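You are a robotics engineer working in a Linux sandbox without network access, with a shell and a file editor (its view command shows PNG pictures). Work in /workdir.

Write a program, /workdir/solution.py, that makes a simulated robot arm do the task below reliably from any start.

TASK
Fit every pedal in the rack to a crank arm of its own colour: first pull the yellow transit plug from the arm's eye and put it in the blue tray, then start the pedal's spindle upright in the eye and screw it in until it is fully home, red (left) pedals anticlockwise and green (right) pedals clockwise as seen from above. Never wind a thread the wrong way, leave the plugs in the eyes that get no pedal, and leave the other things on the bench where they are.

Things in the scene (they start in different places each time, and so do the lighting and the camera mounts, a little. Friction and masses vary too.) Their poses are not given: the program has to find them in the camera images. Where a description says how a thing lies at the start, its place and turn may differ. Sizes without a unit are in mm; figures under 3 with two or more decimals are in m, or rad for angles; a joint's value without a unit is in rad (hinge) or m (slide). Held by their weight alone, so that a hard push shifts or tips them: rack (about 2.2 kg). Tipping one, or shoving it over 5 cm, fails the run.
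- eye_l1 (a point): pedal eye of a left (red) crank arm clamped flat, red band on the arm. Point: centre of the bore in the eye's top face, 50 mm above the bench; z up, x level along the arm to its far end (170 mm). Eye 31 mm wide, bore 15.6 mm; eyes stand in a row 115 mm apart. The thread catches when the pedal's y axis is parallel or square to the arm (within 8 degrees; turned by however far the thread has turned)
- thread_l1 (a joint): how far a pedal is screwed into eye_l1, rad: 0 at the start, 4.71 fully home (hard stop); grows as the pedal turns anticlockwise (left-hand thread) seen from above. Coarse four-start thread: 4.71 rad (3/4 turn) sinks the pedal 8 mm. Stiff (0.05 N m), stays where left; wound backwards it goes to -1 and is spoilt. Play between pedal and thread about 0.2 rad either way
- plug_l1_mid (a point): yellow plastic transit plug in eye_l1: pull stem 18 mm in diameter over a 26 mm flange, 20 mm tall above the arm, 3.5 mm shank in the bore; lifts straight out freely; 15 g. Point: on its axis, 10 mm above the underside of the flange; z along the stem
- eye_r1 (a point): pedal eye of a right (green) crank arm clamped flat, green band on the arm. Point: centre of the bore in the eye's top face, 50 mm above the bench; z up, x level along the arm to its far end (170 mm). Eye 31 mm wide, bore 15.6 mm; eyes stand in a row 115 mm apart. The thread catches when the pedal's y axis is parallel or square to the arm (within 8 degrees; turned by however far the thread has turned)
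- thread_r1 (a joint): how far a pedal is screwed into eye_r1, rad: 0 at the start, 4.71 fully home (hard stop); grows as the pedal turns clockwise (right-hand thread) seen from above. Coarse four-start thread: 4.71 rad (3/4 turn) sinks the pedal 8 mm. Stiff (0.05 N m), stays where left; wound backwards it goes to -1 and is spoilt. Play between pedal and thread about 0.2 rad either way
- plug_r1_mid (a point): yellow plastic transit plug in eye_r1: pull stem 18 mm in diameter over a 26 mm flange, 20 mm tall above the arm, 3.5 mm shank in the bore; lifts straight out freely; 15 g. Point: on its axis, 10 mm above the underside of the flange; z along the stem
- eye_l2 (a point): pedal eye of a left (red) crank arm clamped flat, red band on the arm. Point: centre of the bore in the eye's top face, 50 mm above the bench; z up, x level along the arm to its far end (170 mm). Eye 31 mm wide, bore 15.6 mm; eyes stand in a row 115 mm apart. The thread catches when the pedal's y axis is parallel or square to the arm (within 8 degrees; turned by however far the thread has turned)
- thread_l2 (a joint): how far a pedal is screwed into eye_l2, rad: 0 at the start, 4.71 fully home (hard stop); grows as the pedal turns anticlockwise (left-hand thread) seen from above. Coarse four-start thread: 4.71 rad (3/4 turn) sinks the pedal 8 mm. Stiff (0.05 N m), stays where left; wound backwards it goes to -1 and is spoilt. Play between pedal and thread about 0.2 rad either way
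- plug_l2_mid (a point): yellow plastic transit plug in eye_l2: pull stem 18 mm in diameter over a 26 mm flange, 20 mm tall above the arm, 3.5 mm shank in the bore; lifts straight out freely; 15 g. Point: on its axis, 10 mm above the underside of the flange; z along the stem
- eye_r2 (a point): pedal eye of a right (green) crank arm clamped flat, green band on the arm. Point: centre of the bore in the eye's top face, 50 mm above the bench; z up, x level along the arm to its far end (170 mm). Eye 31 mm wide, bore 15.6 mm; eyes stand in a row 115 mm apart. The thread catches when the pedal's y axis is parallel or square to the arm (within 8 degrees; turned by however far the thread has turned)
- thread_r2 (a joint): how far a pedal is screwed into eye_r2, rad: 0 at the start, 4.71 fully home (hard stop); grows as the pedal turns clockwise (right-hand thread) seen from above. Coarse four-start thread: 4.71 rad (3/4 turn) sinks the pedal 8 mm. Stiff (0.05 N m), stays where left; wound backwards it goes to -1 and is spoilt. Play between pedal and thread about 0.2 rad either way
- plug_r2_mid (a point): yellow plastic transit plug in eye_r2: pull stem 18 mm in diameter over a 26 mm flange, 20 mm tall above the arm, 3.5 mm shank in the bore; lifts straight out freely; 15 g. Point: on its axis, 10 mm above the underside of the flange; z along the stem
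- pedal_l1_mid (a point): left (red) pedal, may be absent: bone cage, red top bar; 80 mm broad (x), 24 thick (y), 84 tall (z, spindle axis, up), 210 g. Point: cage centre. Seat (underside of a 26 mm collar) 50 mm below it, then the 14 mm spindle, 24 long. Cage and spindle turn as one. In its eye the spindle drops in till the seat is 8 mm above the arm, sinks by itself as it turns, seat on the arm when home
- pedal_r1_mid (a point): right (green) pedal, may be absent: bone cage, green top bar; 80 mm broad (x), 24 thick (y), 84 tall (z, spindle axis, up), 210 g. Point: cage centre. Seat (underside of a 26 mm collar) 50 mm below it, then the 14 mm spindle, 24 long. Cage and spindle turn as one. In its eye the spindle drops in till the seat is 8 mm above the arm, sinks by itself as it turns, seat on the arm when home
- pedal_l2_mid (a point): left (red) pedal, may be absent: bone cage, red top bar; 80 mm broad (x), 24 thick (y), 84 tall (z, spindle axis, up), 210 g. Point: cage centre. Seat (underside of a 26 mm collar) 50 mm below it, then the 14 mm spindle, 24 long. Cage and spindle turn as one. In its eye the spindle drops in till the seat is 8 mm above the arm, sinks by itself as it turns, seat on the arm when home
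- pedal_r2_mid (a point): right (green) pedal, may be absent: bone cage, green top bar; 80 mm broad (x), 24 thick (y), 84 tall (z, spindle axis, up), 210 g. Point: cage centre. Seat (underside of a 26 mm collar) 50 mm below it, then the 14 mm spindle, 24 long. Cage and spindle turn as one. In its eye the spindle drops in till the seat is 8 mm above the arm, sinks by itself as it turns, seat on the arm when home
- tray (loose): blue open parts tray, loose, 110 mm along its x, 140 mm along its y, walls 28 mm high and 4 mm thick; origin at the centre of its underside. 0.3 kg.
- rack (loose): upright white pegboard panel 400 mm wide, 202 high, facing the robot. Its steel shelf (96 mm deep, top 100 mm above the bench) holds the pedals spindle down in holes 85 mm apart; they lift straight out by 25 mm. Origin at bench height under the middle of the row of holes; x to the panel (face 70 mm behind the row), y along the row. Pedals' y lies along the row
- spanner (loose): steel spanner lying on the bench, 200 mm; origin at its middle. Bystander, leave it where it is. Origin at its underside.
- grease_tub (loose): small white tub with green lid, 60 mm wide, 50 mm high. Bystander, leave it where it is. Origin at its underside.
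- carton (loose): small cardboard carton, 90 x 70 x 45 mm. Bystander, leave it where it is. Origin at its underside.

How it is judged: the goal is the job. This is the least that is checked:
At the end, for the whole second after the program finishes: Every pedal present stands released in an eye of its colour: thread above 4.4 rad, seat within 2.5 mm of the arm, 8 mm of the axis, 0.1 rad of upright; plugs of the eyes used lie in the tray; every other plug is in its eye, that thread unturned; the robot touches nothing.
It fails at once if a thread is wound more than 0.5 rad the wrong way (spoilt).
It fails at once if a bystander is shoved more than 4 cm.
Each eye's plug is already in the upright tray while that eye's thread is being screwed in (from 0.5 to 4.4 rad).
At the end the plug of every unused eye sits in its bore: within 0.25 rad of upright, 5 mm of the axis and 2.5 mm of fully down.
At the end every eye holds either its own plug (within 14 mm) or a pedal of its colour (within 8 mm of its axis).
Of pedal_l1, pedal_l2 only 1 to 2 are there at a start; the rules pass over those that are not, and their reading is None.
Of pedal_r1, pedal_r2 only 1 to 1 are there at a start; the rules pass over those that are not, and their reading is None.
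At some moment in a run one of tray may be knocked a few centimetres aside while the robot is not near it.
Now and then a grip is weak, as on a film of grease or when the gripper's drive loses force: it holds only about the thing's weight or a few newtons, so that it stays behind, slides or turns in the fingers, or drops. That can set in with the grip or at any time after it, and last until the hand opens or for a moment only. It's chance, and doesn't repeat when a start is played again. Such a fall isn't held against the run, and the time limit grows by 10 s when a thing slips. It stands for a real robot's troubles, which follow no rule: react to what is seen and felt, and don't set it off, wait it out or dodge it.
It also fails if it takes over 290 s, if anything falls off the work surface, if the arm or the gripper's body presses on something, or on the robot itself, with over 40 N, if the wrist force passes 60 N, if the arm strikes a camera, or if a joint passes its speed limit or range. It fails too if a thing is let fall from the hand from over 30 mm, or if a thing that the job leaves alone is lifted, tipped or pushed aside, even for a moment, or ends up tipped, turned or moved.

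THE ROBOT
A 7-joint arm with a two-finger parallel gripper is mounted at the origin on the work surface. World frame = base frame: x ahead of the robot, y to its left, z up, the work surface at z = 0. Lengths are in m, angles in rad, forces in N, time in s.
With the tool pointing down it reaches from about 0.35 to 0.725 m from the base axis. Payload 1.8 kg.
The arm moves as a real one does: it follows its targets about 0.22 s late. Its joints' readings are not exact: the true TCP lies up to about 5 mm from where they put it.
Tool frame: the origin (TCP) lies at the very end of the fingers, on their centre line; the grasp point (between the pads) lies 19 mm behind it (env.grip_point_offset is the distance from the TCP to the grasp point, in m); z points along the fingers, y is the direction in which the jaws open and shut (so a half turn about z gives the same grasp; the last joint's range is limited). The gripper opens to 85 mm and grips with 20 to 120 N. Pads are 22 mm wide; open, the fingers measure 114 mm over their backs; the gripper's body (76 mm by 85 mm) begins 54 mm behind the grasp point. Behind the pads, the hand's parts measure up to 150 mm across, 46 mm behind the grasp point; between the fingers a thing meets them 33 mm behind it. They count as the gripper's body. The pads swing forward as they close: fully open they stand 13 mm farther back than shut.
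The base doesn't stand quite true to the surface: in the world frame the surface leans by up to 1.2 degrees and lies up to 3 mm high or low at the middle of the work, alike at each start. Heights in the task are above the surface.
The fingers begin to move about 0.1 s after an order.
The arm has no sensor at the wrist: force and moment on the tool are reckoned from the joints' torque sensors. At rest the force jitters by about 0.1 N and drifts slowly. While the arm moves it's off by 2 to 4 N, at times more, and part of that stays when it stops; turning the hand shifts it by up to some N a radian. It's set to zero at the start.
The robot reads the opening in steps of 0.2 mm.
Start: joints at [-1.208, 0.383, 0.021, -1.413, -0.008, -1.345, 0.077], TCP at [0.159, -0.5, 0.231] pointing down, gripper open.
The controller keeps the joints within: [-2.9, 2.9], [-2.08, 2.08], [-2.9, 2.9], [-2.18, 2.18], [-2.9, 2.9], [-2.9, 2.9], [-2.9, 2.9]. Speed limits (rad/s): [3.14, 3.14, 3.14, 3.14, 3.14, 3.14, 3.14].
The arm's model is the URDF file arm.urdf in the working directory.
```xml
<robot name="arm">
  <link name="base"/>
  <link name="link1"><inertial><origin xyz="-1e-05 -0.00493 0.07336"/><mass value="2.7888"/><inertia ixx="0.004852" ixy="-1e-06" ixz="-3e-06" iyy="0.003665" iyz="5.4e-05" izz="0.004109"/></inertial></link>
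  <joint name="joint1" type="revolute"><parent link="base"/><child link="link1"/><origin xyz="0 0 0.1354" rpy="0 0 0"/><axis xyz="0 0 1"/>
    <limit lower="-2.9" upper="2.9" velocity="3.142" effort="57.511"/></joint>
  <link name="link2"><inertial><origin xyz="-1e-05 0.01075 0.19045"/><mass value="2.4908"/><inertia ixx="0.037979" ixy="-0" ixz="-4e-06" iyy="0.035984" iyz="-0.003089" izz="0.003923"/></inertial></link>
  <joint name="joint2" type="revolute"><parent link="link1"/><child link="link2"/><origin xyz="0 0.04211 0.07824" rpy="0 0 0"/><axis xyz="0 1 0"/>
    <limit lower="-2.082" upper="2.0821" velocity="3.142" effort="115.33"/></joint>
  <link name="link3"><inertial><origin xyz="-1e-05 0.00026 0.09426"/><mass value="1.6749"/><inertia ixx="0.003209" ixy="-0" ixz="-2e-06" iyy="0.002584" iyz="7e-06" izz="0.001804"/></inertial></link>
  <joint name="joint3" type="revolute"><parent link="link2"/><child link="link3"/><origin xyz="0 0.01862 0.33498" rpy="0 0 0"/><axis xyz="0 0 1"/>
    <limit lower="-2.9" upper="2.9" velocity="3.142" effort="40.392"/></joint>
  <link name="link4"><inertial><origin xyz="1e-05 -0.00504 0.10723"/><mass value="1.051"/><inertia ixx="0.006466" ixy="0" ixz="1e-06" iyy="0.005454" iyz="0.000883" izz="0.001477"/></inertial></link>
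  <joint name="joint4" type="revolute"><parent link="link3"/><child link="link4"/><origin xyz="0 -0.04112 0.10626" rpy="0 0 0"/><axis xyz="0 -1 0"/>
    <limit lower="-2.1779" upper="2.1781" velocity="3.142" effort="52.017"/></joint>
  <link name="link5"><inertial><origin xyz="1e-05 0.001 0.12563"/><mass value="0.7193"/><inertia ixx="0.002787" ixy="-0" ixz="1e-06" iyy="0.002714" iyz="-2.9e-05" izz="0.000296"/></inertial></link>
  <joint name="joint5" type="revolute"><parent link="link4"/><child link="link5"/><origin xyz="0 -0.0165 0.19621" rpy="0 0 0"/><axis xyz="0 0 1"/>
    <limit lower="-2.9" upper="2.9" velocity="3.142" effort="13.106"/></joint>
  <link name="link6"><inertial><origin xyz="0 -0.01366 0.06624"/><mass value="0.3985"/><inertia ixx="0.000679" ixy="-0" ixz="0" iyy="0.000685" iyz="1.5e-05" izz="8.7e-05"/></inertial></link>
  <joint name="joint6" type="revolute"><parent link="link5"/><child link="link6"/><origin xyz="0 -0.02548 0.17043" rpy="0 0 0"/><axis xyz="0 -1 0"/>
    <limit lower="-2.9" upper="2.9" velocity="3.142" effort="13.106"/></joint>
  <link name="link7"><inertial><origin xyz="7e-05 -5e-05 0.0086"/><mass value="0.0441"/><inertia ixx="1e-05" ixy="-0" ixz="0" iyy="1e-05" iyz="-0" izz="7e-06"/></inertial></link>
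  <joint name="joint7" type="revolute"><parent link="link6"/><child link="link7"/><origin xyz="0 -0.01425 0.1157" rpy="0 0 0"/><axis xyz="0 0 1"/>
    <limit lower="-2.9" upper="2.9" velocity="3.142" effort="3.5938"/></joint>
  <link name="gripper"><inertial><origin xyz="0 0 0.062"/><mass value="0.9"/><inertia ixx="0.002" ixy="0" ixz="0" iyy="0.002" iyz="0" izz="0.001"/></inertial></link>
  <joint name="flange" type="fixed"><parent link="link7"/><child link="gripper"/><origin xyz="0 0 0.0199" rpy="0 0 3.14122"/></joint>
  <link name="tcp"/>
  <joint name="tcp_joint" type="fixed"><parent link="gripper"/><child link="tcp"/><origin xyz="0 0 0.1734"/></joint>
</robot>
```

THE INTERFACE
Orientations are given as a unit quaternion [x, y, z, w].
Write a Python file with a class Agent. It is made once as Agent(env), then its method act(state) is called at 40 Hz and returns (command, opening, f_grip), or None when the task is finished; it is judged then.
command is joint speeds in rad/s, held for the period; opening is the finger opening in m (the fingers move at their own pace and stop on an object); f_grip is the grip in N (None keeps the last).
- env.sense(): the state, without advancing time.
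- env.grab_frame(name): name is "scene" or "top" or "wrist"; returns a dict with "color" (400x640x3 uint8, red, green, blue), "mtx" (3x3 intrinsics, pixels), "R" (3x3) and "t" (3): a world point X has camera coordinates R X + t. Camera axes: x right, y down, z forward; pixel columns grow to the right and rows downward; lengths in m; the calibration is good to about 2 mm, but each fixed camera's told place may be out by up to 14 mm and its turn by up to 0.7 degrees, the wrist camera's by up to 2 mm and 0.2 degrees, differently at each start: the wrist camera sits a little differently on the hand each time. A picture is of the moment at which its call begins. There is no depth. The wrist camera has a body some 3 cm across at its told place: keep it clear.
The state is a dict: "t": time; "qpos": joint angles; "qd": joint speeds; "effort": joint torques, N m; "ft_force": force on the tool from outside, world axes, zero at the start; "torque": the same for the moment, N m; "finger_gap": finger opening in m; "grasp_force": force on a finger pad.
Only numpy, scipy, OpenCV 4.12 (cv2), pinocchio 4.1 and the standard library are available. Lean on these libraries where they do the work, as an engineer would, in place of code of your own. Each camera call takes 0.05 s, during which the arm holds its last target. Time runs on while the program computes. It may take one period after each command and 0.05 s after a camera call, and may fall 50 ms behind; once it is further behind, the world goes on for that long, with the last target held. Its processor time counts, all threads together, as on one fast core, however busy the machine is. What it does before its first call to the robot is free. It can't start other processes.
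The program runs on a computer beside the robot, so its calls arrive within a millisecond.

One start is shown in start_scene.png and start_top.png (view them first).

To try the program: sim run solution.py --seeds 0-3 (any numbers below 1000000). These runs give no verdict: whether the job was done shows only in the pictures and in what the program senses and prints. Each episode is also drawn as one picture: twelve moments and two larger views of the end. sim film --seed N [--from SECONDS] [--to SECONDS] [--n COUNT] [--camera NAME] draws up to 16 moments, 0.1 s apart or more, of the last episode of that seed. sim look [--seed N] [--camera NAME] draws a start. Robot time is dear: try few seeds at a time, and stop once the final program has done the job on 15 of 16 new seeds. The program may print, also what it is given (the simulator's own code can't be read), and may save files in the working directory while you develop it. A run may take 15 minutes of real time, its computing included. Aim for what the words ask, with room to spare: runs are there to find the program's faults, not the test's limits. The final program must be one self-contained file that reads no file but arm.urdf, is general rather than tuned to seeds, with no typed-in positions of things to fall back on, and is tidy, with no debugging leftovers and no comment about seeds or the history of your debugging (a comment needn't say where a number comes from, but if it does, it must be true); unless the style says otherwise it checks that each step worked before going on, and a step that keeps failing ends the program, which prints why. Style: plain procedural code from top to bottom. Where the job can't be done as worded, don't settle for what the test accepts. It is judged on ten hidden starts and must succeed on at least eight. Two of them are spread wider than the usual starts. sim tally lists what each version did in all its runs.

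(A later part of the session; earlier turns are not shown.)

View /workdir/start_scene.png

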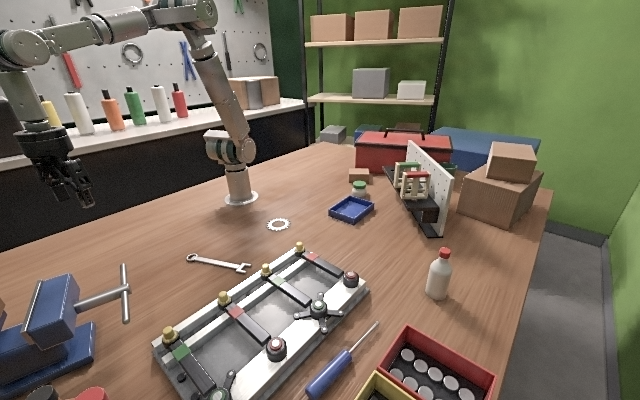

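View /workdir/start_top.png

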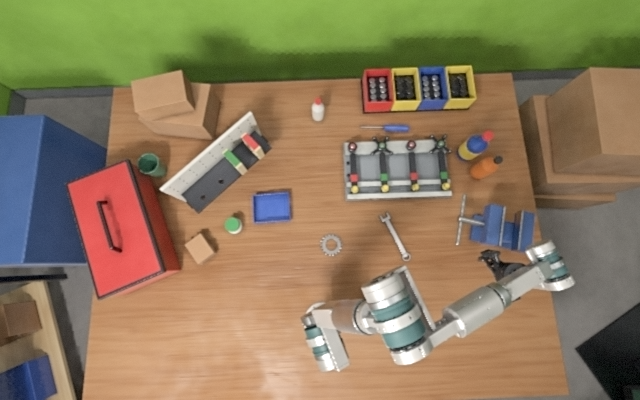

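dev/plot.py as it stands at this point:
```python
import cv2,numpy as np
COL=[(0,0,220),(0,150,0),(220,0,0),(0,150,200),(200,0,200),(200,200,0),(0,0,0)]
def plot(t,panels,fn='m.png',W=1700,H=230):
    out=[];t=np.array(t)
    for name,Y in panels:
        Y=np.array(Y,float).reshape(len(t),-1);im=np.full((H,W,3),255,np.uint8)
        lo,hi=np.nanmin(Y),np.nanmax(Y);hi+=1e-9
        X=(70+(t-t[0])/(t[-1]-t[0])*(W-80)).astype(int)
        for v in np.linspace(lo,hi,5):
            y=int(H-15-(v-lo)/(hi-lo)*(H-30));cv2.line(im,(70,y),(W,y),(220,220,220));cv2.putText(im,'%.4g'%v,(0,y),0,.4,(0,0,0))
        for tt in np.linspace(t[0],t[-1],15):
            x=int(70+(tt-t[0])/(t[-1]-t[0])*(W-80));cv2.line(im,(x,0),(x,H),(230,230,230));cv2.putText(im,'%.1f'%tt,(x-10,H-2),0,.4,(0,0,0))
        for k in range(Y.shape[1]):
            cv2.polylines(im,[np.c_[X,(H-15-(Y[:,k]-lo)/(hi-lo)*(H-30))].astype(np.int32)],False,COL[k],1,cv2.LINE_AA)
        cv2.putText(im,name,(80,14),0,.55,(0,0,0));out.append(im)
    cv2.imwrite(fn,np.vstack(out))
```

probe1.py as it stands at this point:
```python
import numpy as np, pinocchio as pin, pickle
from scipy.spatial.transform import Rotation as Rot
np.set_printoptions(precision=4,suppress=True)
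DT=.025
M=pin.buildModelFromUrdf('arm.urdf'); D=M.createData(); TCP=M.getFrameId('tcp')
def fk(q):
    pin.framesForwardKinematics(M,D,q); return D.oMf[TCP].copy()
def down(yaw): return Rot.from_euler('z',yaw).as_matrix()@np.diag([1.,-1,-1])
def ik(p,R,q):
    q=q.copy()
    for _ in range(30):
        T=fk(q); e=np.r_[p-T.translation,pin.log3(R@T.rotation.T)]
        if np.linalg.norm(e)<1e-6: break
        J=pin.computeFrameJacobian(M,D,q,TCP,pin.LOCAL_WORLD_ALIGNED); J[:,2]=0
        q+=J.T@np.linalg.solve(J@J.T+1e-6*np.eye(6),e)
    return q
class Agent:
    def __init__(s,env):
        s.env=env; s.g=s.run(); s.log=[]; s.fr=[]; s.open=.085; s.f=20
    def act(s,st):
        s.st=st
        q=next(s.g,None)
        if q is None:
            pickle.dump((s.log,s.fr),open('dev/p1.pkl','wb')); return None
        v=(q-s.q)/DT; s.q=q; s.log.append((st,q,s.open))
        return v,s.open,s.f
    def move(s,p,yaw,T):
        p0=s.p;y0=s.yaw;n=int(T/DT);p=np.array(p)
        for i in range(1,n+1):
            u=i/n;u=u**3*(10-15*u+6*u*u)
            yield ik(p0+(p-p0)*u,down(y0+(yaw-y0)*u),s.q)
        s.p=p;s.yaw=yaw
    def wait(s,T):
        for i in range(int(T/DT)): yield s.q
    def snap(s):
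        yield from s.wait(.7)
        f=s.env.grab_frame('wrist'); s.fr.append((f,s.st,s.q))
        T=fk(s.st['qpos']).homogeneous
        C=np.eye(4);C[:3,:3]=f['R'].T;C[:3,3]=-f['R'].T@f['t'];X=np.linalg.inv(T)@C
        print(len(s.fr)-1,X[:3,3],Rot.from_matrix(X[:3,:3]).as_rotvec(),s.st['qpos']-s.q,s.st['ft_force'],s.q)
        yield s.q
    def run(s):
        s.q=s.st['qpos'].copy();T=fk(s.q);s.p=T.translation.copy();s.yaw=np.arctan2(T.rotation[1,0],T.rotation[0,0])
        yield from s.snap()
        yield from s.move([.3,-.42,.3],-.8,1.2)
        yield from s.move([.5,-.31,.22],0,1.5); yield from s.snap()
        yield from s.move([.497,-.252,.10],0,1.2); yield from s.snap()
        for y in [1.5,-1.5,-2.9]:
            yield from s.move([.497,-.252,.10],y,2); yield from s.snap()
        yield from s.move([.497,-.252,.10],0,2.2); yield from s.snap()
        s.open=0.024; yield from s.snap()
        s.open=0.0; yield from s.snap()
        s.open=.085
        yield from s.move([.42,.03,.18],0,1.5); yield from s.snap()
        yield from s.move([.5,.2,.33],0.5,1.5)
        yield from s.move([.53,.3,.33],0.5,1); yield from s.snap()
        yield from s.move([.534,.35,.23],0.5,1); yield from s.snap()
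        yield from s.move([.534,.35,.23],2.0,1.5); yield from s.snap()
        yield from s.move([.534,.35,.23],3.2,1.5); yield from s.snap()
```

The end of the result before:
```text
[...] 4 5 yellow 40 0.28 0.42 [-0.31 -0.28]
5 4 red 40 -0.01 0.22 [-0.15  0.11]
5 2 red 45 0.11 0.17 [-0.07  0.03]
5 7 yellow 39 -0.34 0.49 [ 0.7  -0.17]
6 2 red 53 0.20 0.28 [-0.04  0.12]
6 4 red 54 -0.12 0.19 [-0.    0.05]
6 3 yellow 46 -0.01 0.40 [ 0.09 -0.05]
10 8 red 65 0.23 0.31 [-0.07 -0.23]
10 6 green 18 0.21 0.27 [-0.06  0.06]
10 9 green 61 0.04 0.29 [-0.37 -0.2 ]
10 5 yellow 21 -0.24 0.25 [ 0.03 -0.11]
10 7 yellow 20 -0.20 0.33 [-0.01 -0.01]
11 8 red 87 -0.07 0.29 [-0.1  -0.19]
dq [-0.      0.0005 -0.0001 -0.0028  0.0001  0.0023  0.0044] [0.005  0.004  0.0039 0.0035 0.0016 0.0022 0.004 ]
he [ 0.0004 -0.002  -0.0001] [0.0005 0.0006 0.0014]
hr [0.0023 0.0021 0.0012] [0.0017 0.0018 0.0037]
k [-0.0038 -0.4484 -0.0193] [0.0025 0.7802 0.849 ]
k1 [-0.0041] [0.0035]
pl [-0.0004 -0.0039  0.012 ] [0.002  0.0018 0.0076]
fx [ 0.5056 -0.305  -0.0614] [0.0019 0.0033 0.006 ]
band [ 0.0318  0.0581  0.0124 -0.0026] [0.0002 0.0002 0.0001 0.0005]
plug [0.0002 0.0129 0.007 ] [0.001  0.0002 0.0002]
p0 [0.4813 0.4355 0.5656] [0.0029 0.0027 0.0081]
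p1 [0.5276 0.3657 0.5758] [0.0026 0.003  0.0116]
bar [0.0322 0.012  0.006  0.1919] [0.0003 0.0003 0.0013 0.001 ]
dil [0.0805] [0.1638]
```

```bash
cd /workdir; python3 - <<'E'
s=open('probe1.py').read()
s=s[:s.index("        yield from s.snap()\n        yield from s.move([.3,-.42")].replace('p1.pkl','p2.pkl')
s+='''        yield from s.move([.3,-.42,.3],-.8,1.2)
        yield from s.move([.5,-.31,.22],0,1.5); yield from s.wait(.8)
        s.q=s.st['qpos'].copy(); s.open=.045
        ex,ey,a=.5056+.0575*.0614+.0005,-.305+.0575,-.0614
        yield from s.move([ex,ey,.1],a,1.2); yield from s.snap()
        yield from s.move([ex,ey,.058],a,1); yield from s.snap()
        s.open=0;s.f=30; yield from s.snap()
        yield from s.move([ex,ey,.1],a,1); yield from s.snap()
        yield from s.move([.423,.03,.1],a,1.5); yield from s.snap()
        yield from s.move([.423,.03,.023],a,1.2); yield from s.wait(.4); s.open=.04; yield from s.wait(.5)
        yield from s.move([.423,.03,.1],a,.8); yield from s.snap()
        yield from s.move([ex,ey,.07],a,1.5); yield from s.snap()
        yield from s.move([ex-.08,ey,.09],a,1); yield from s.snap()
        yield from s.move([ex+.06,ey,.12],1.5,1.5); yield from s.snap()
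        yield from s.move([ex+.06,ey,.16],-1.6,2.2); yield from s.snap()
        yield from s.move([.45,0,.25],0,1.5)
        px,py,b=.4813,.4355,.5656
        s.open=.05
        yield from s.move([px,py,.25],b,2); yield from s.snap()
        yield from s.move([px,py,.158],b,1.2); yield from s.snap()
        s.open=0;s.f=80; yield from s.wait(.3); yield from s.snap()
        yield from s.move([px,py,.2],b,1.2); yield from s.snap()
        yield from s.move([px-.12,py-.07,.2],b,1.2)
        yield from s.move([ex,ey,.2],a,3);
        yield from s.move([ex,ey,.139],a,1); yield from s.snap()
        F0=s.st['ft_force'][2]
        for i in range(300):
            s.p=s.p-[0,0,.004*DT]; yield ik(s.p,down(a),s.q)
            if s.st['ft_force'][2]-F0>8: break
        print('stop',s.p,s.st['t']); yield from s.snap()
        if s.p[2]<.122:
            a0=a
            for i in range(90):
                a+=.8*DT; s.p=s.p-[0,0,.8*DT*.0017*(i>10)]; yield ik(s.p,down(a),s.q)
                if np.linalg.norm(s.st['ft_force'])>35: break
            yield from s.snap()
'''
open('probe2.py','w').write(s)
E
sim run probe2.py --seeds 0
python3 -c "
import pickle,cv2,sys,numpy as np;sys.path.append('dev');from plot import *
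l,fr=pickle.load(open('dev/p2.pkl','rb'))
I=[f[0]['color'][:,:,::-1] for f in fr]
I+=[I[0]*0]*(18-len(I))
cv2.imwrite('m.png',np.vstack([np.hstack(I[k:k+3]) for k in range(0,18,3)]))
l=[a for a in l if a[0]['t']>25]
t=[a[0]['t'] for a in l]
plot(t,[('F',[a[0]['ft_force'] for a in l]),('T',[a[0]['torque'] for a in l]),('gf',[a[0]['grasp_force'] for a in l]),('gap',[a[0]['finger_gap'] for a in l])],'m2.png')
"
```

View /workdir/m.png

View /workdir/m2.png

```text
seed 0: ran (49.5 s)
  peaks (forces smoothed over 0.04 s; joint_speed as a share of its limit): {'wrist_N': 9.66, 'joint_speed': 0.84}
  printed:
    0 [ 0.0814 -0.0048 -0.1438] [-0.2532 -0.2518  1.5555] [-0.     -0.      0.0006  0.0002  0.0001  0.0003  0.0003] [-5.4483 -2.1684 -0.3725] [-0.4006  0.5779  0.0204 -1.4862 -0.0127 -1.0776 -0.3158]
    1 [ 0.0814 -0.0049 -0.1437] [-0.2532 -0.2519  1.5555] [ 0.0004 -0.      0.0007  0.0001  0.0005  0.0004  0.0002] [-4.6613 -0.9125 -0.1151] [-0.4007  0.6269  0.0204 -1.5318 -0.0144 -0.9831 -0.3144]
    2 [ 0.0814 -0.0048 -0.1438] [-0.2532 -0.2518  1.5555] [ 0.0004 -0.0001  0.0006  0.0002 -0.0002  0.001   0.0002] [-4.0181 -0.5629  0.9289] [-0.4007  0.6269  0.0204 -1.5318 -0.0144 -0.9831 -0.3144]
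    3 [ 0.0814 -0.0048 -0.1438] [-0.2532 -0.2518  1.5555] [0.0004 0.0001 0.0001 0.     0.0007 0.0004 0.0002] [-5.1601 -1.8362 -1.4864] [-0.4006  0.5779  0.0204 -1.4862 -0.0127 -1.0776 -0.3158]
    4 [ 0.0814 -0.0049 -0.1438] [-0.2532 -0.2518  1.5555] [-0.0001  0.0001 -0.0001  0.0002  0.0006  0.0002  0.0008] [-5.399  -2.3955 -1.9634] [ 0.1406  0.3034  0.0204 -1.9295 -0.0077 -0.9088  0.2266]
    5 [ 0.0814 -0.0049 -0.1438] [-0.2532 -0.2518  1.5555] [ 0.0004  0.0003  0.0004 -0.0002  0.0006  0.0005  0.0003] [-5.0835 -2.2858 -1.7549] [ 0.1406  0.3034  0.0204 -1.9295 -0.0077 -0.9088  0.2266]
    6 [ 0.0814 -0.0048 -0.1438] [-0.2532 -0.2518  1.5555] [ 0.0007 -0.0001  0.0007 -0.0002  0.0008 -0.0033 -0.0009] [-5.1083 -2.1097 -0.9829] [-0.4007  0.6121  0.0204 -1.5199 -0.0139 -1.0097 -0.3148]
    7 [ 0.0814 -0.0048 -0.1438] [-0.2532 -0.2518  1.5555] [0.0004 0.0002 0.0005 0.0002 0.0004 0.0003 0.0002] [-3.4691 -2.2255 -1.3809] [-0.4637  0.4529  0.0204 -1.7308 -0.0109 -0.958  -0.3773]
    8 [ 0.0814 -0.0048 -0.1438] [-0.2532 -0.2518  1.5555] [ 0.0003 -0.0001  0.     -0.0003  0.0007 -0.0003  0.0004] [-4.7058 -7.0707 -0.3014] [-0.3624  0.674   0.0204 -1.2555 -0.0136 -1.2122 -1.8413]
    9 [ 0.0814 -0.0048 -0.1438] [-0.2532 -0.2518  1.5555] [ 0.0005  0.0002 -0.      0.0001  0.0003  0.0004  0.0013] [ 1.5736 -0.723  -2.1788] [-0.3621  0.6444  0.0204 -1.1934 -0.0127 -1.3039  1.2579]
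    10 [ 0.0814 -0.0048 -0.1438] [-0.2532 -0.2519  1.5555] [ 0.0003 -0.0001  0.0007 -0.0002  0.0006 -0.0028  0.0003] [-5.3737 -3.7747 -0.693 ] [ 0.7831  0.6882  0.0204 -0.8682 -0.013  -1.5853  0.2334]
    11 [ 0.0814 -0.0048 -0.1438] [-0.2532 -0.2518  1.5555] [ 0.0003 -0.      0.0004  0.0002  0.0002  0.0004  0.0002] [-4.7072 -3.6994  0.7829] [ 0.7817  0.7138  0.0204 -1.0754 -0.0137 -1.3525  0.2349]
    12 [ 0.0814 -0.0048 -0.1438] [-0.2532 -0.2518  1.5556] [ 0.0004 -0.0002  0.0002  0.0002  0.0005  0.0004 -0.0001] [-4.8106 -3.6551  2.6154] [ 0.7817  0.7138  0.0204 -1.0754 -0.0137 -1.3525  0.2349]
    13 [ 0.0814 -0.0048 -0.1438] [-0.2532 -0.2518  1.5555] [-0.0002  0.0001  0.0002  0.      0.0003  0.0003  0.0003] [-6.0449 -3.9413 -2.6631] [ 0.7822  0.6954  0.0204 -0.9922 -0.0132 -1.4541  0.2342]
    14 [ 0.0814 -0.0048 -0.1438] [-0.2532 -0.2518  1.5555] [ 0.0003 -0.      0.0005  0.0002  0.0002  0.0003  0.0002] [-4.7517 -0.0504 -1.9842] [-0.4006  0.5395  0.0204 -1.4339 -0.0114 -1.1683 -0.3168]
    stop [ 0.5096 -0.2475  0.1203] 44.45
    15 [ 0.0814 -0.0048 -0.1438] [-0.2532 -0.2518  1.5555] [ 0.0012 -0.0025  0.0003  0.0024 -0.0015 -0.0018  0.0003] [-6.7334  1.0281  8.1857] [-0.4006  0.557   0.0204 -1.4602 -0.012  -1.1245 -0.3163]
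    16 [ 0.0814 -0.0048 -0.1438] [-0.2532 -0.2518  1.5555] [ 0.001  -0.0028  0.0003  0.0023 -0.0003 -0.0031  0.0154] [-4.5732 -6.7912  9.6542] [-0.4006  0.5597  0.0204 -1.4638 -0.0121 -1.1182 -2.1163]
seed 0 drawn, picture: /workdir/pics/film_3_0.png
1 run
```

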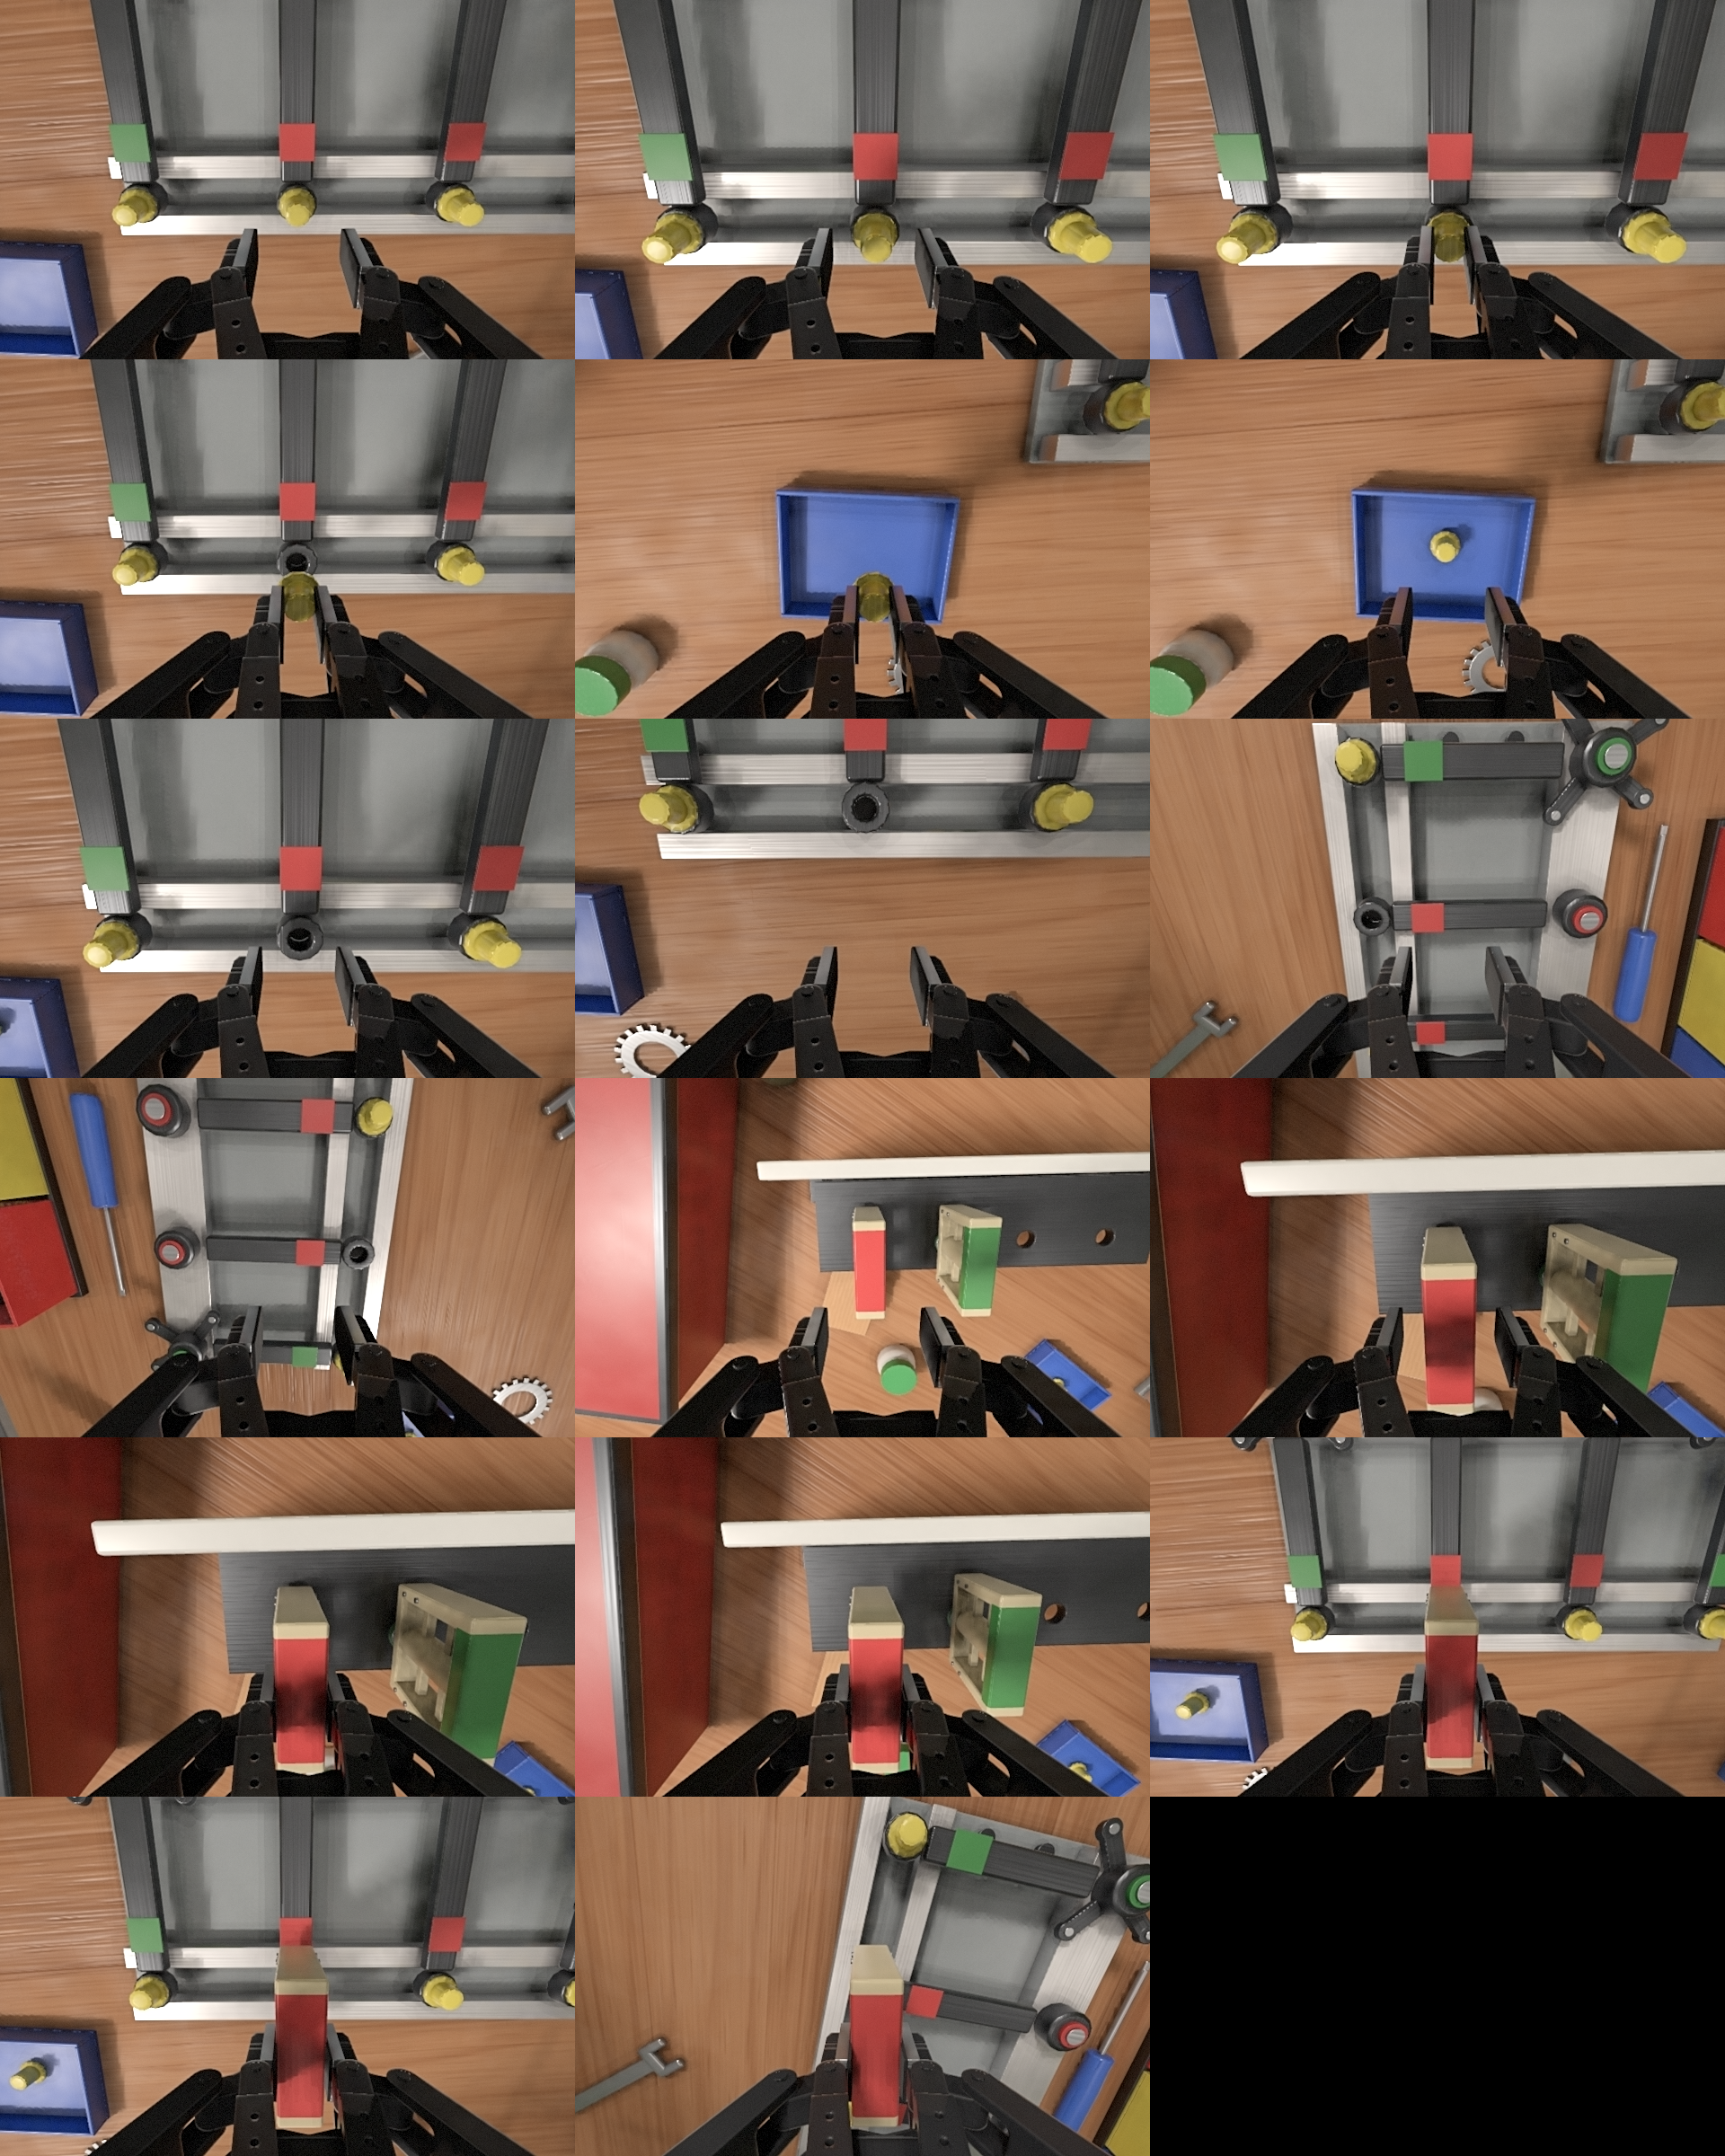

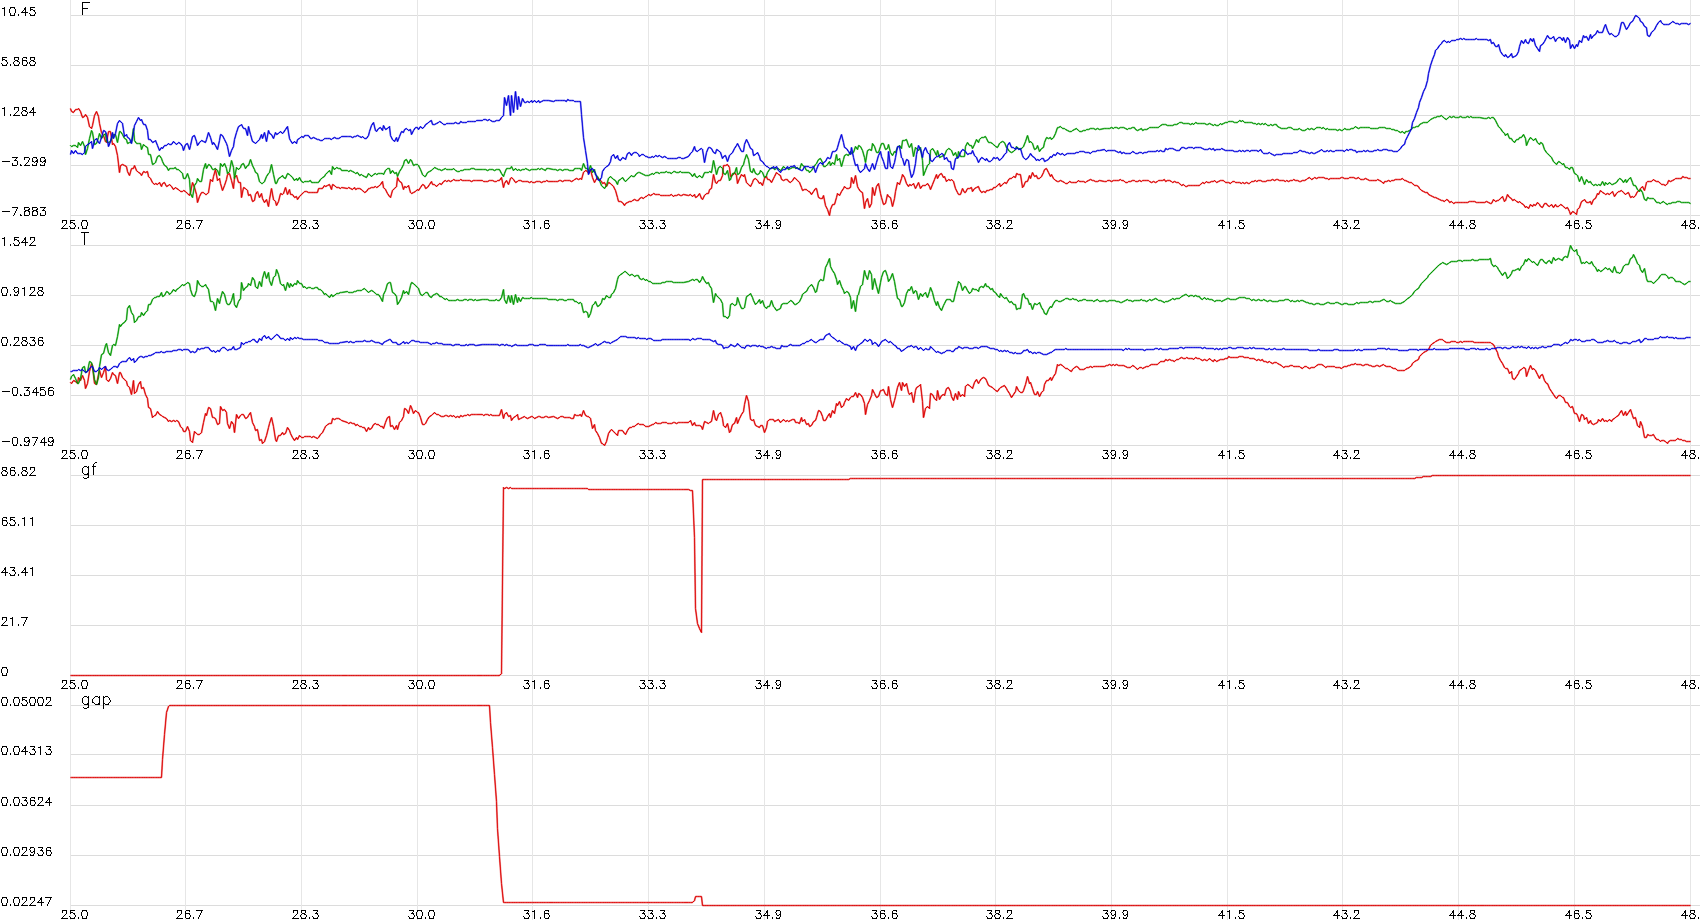

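```bash
cd /workdir; python3 -c "
import pickle,cv2,numpy as np
l,fr=pickle.load(open('dev/p2.pkl','rb'))
def z(i,x,y,w,h,s): return cv2.resize(fr[i][0]['color'][y:y+h,x:x+w,::-1],None,fx=s,fy=s,interpolation=cv2.INTER_NEAREST)
cv2.imwrite('m.png',np.vstack([np.hstack([z(i,280,130,110,250,4) for i in (12,13,14,16)]),np.hstack([z(6,280,190,110,100,4),z(7,270,40,110,100,4),z(8,190,170,110,100,4),z(9,340,140,110,100,4)])]))
for a in l:
  if 33.85<a[0]['t']<34.2: print(a[0]['t'],a[0]['grasp_force'],a[0]['finger_gap'])
"
```

View /workdir/m.png

```text
33.875 79.88575100898743 0.022796
33.9 79.88631248474121 0.022796
33.925 59.6558403968811 0.023124
33.95 28.814358115196228 0.023616
33.975 22.314117550849915 0.023616
34.0 20.127760469913483 0.023616
34.025 18.616747856140137 0.023616
34.05 84.99958276748657 0.022468000000000002
34.075 84.9962067604065 0.022468000000000002
34.1 84.99794483184814 0.022468000000000002
34.125 84.99873876571655 0.022468000000000002
34.15 85.01978158950806 0.022468000000000002
34.175 85.0487494468689 0.022468000000000002
```

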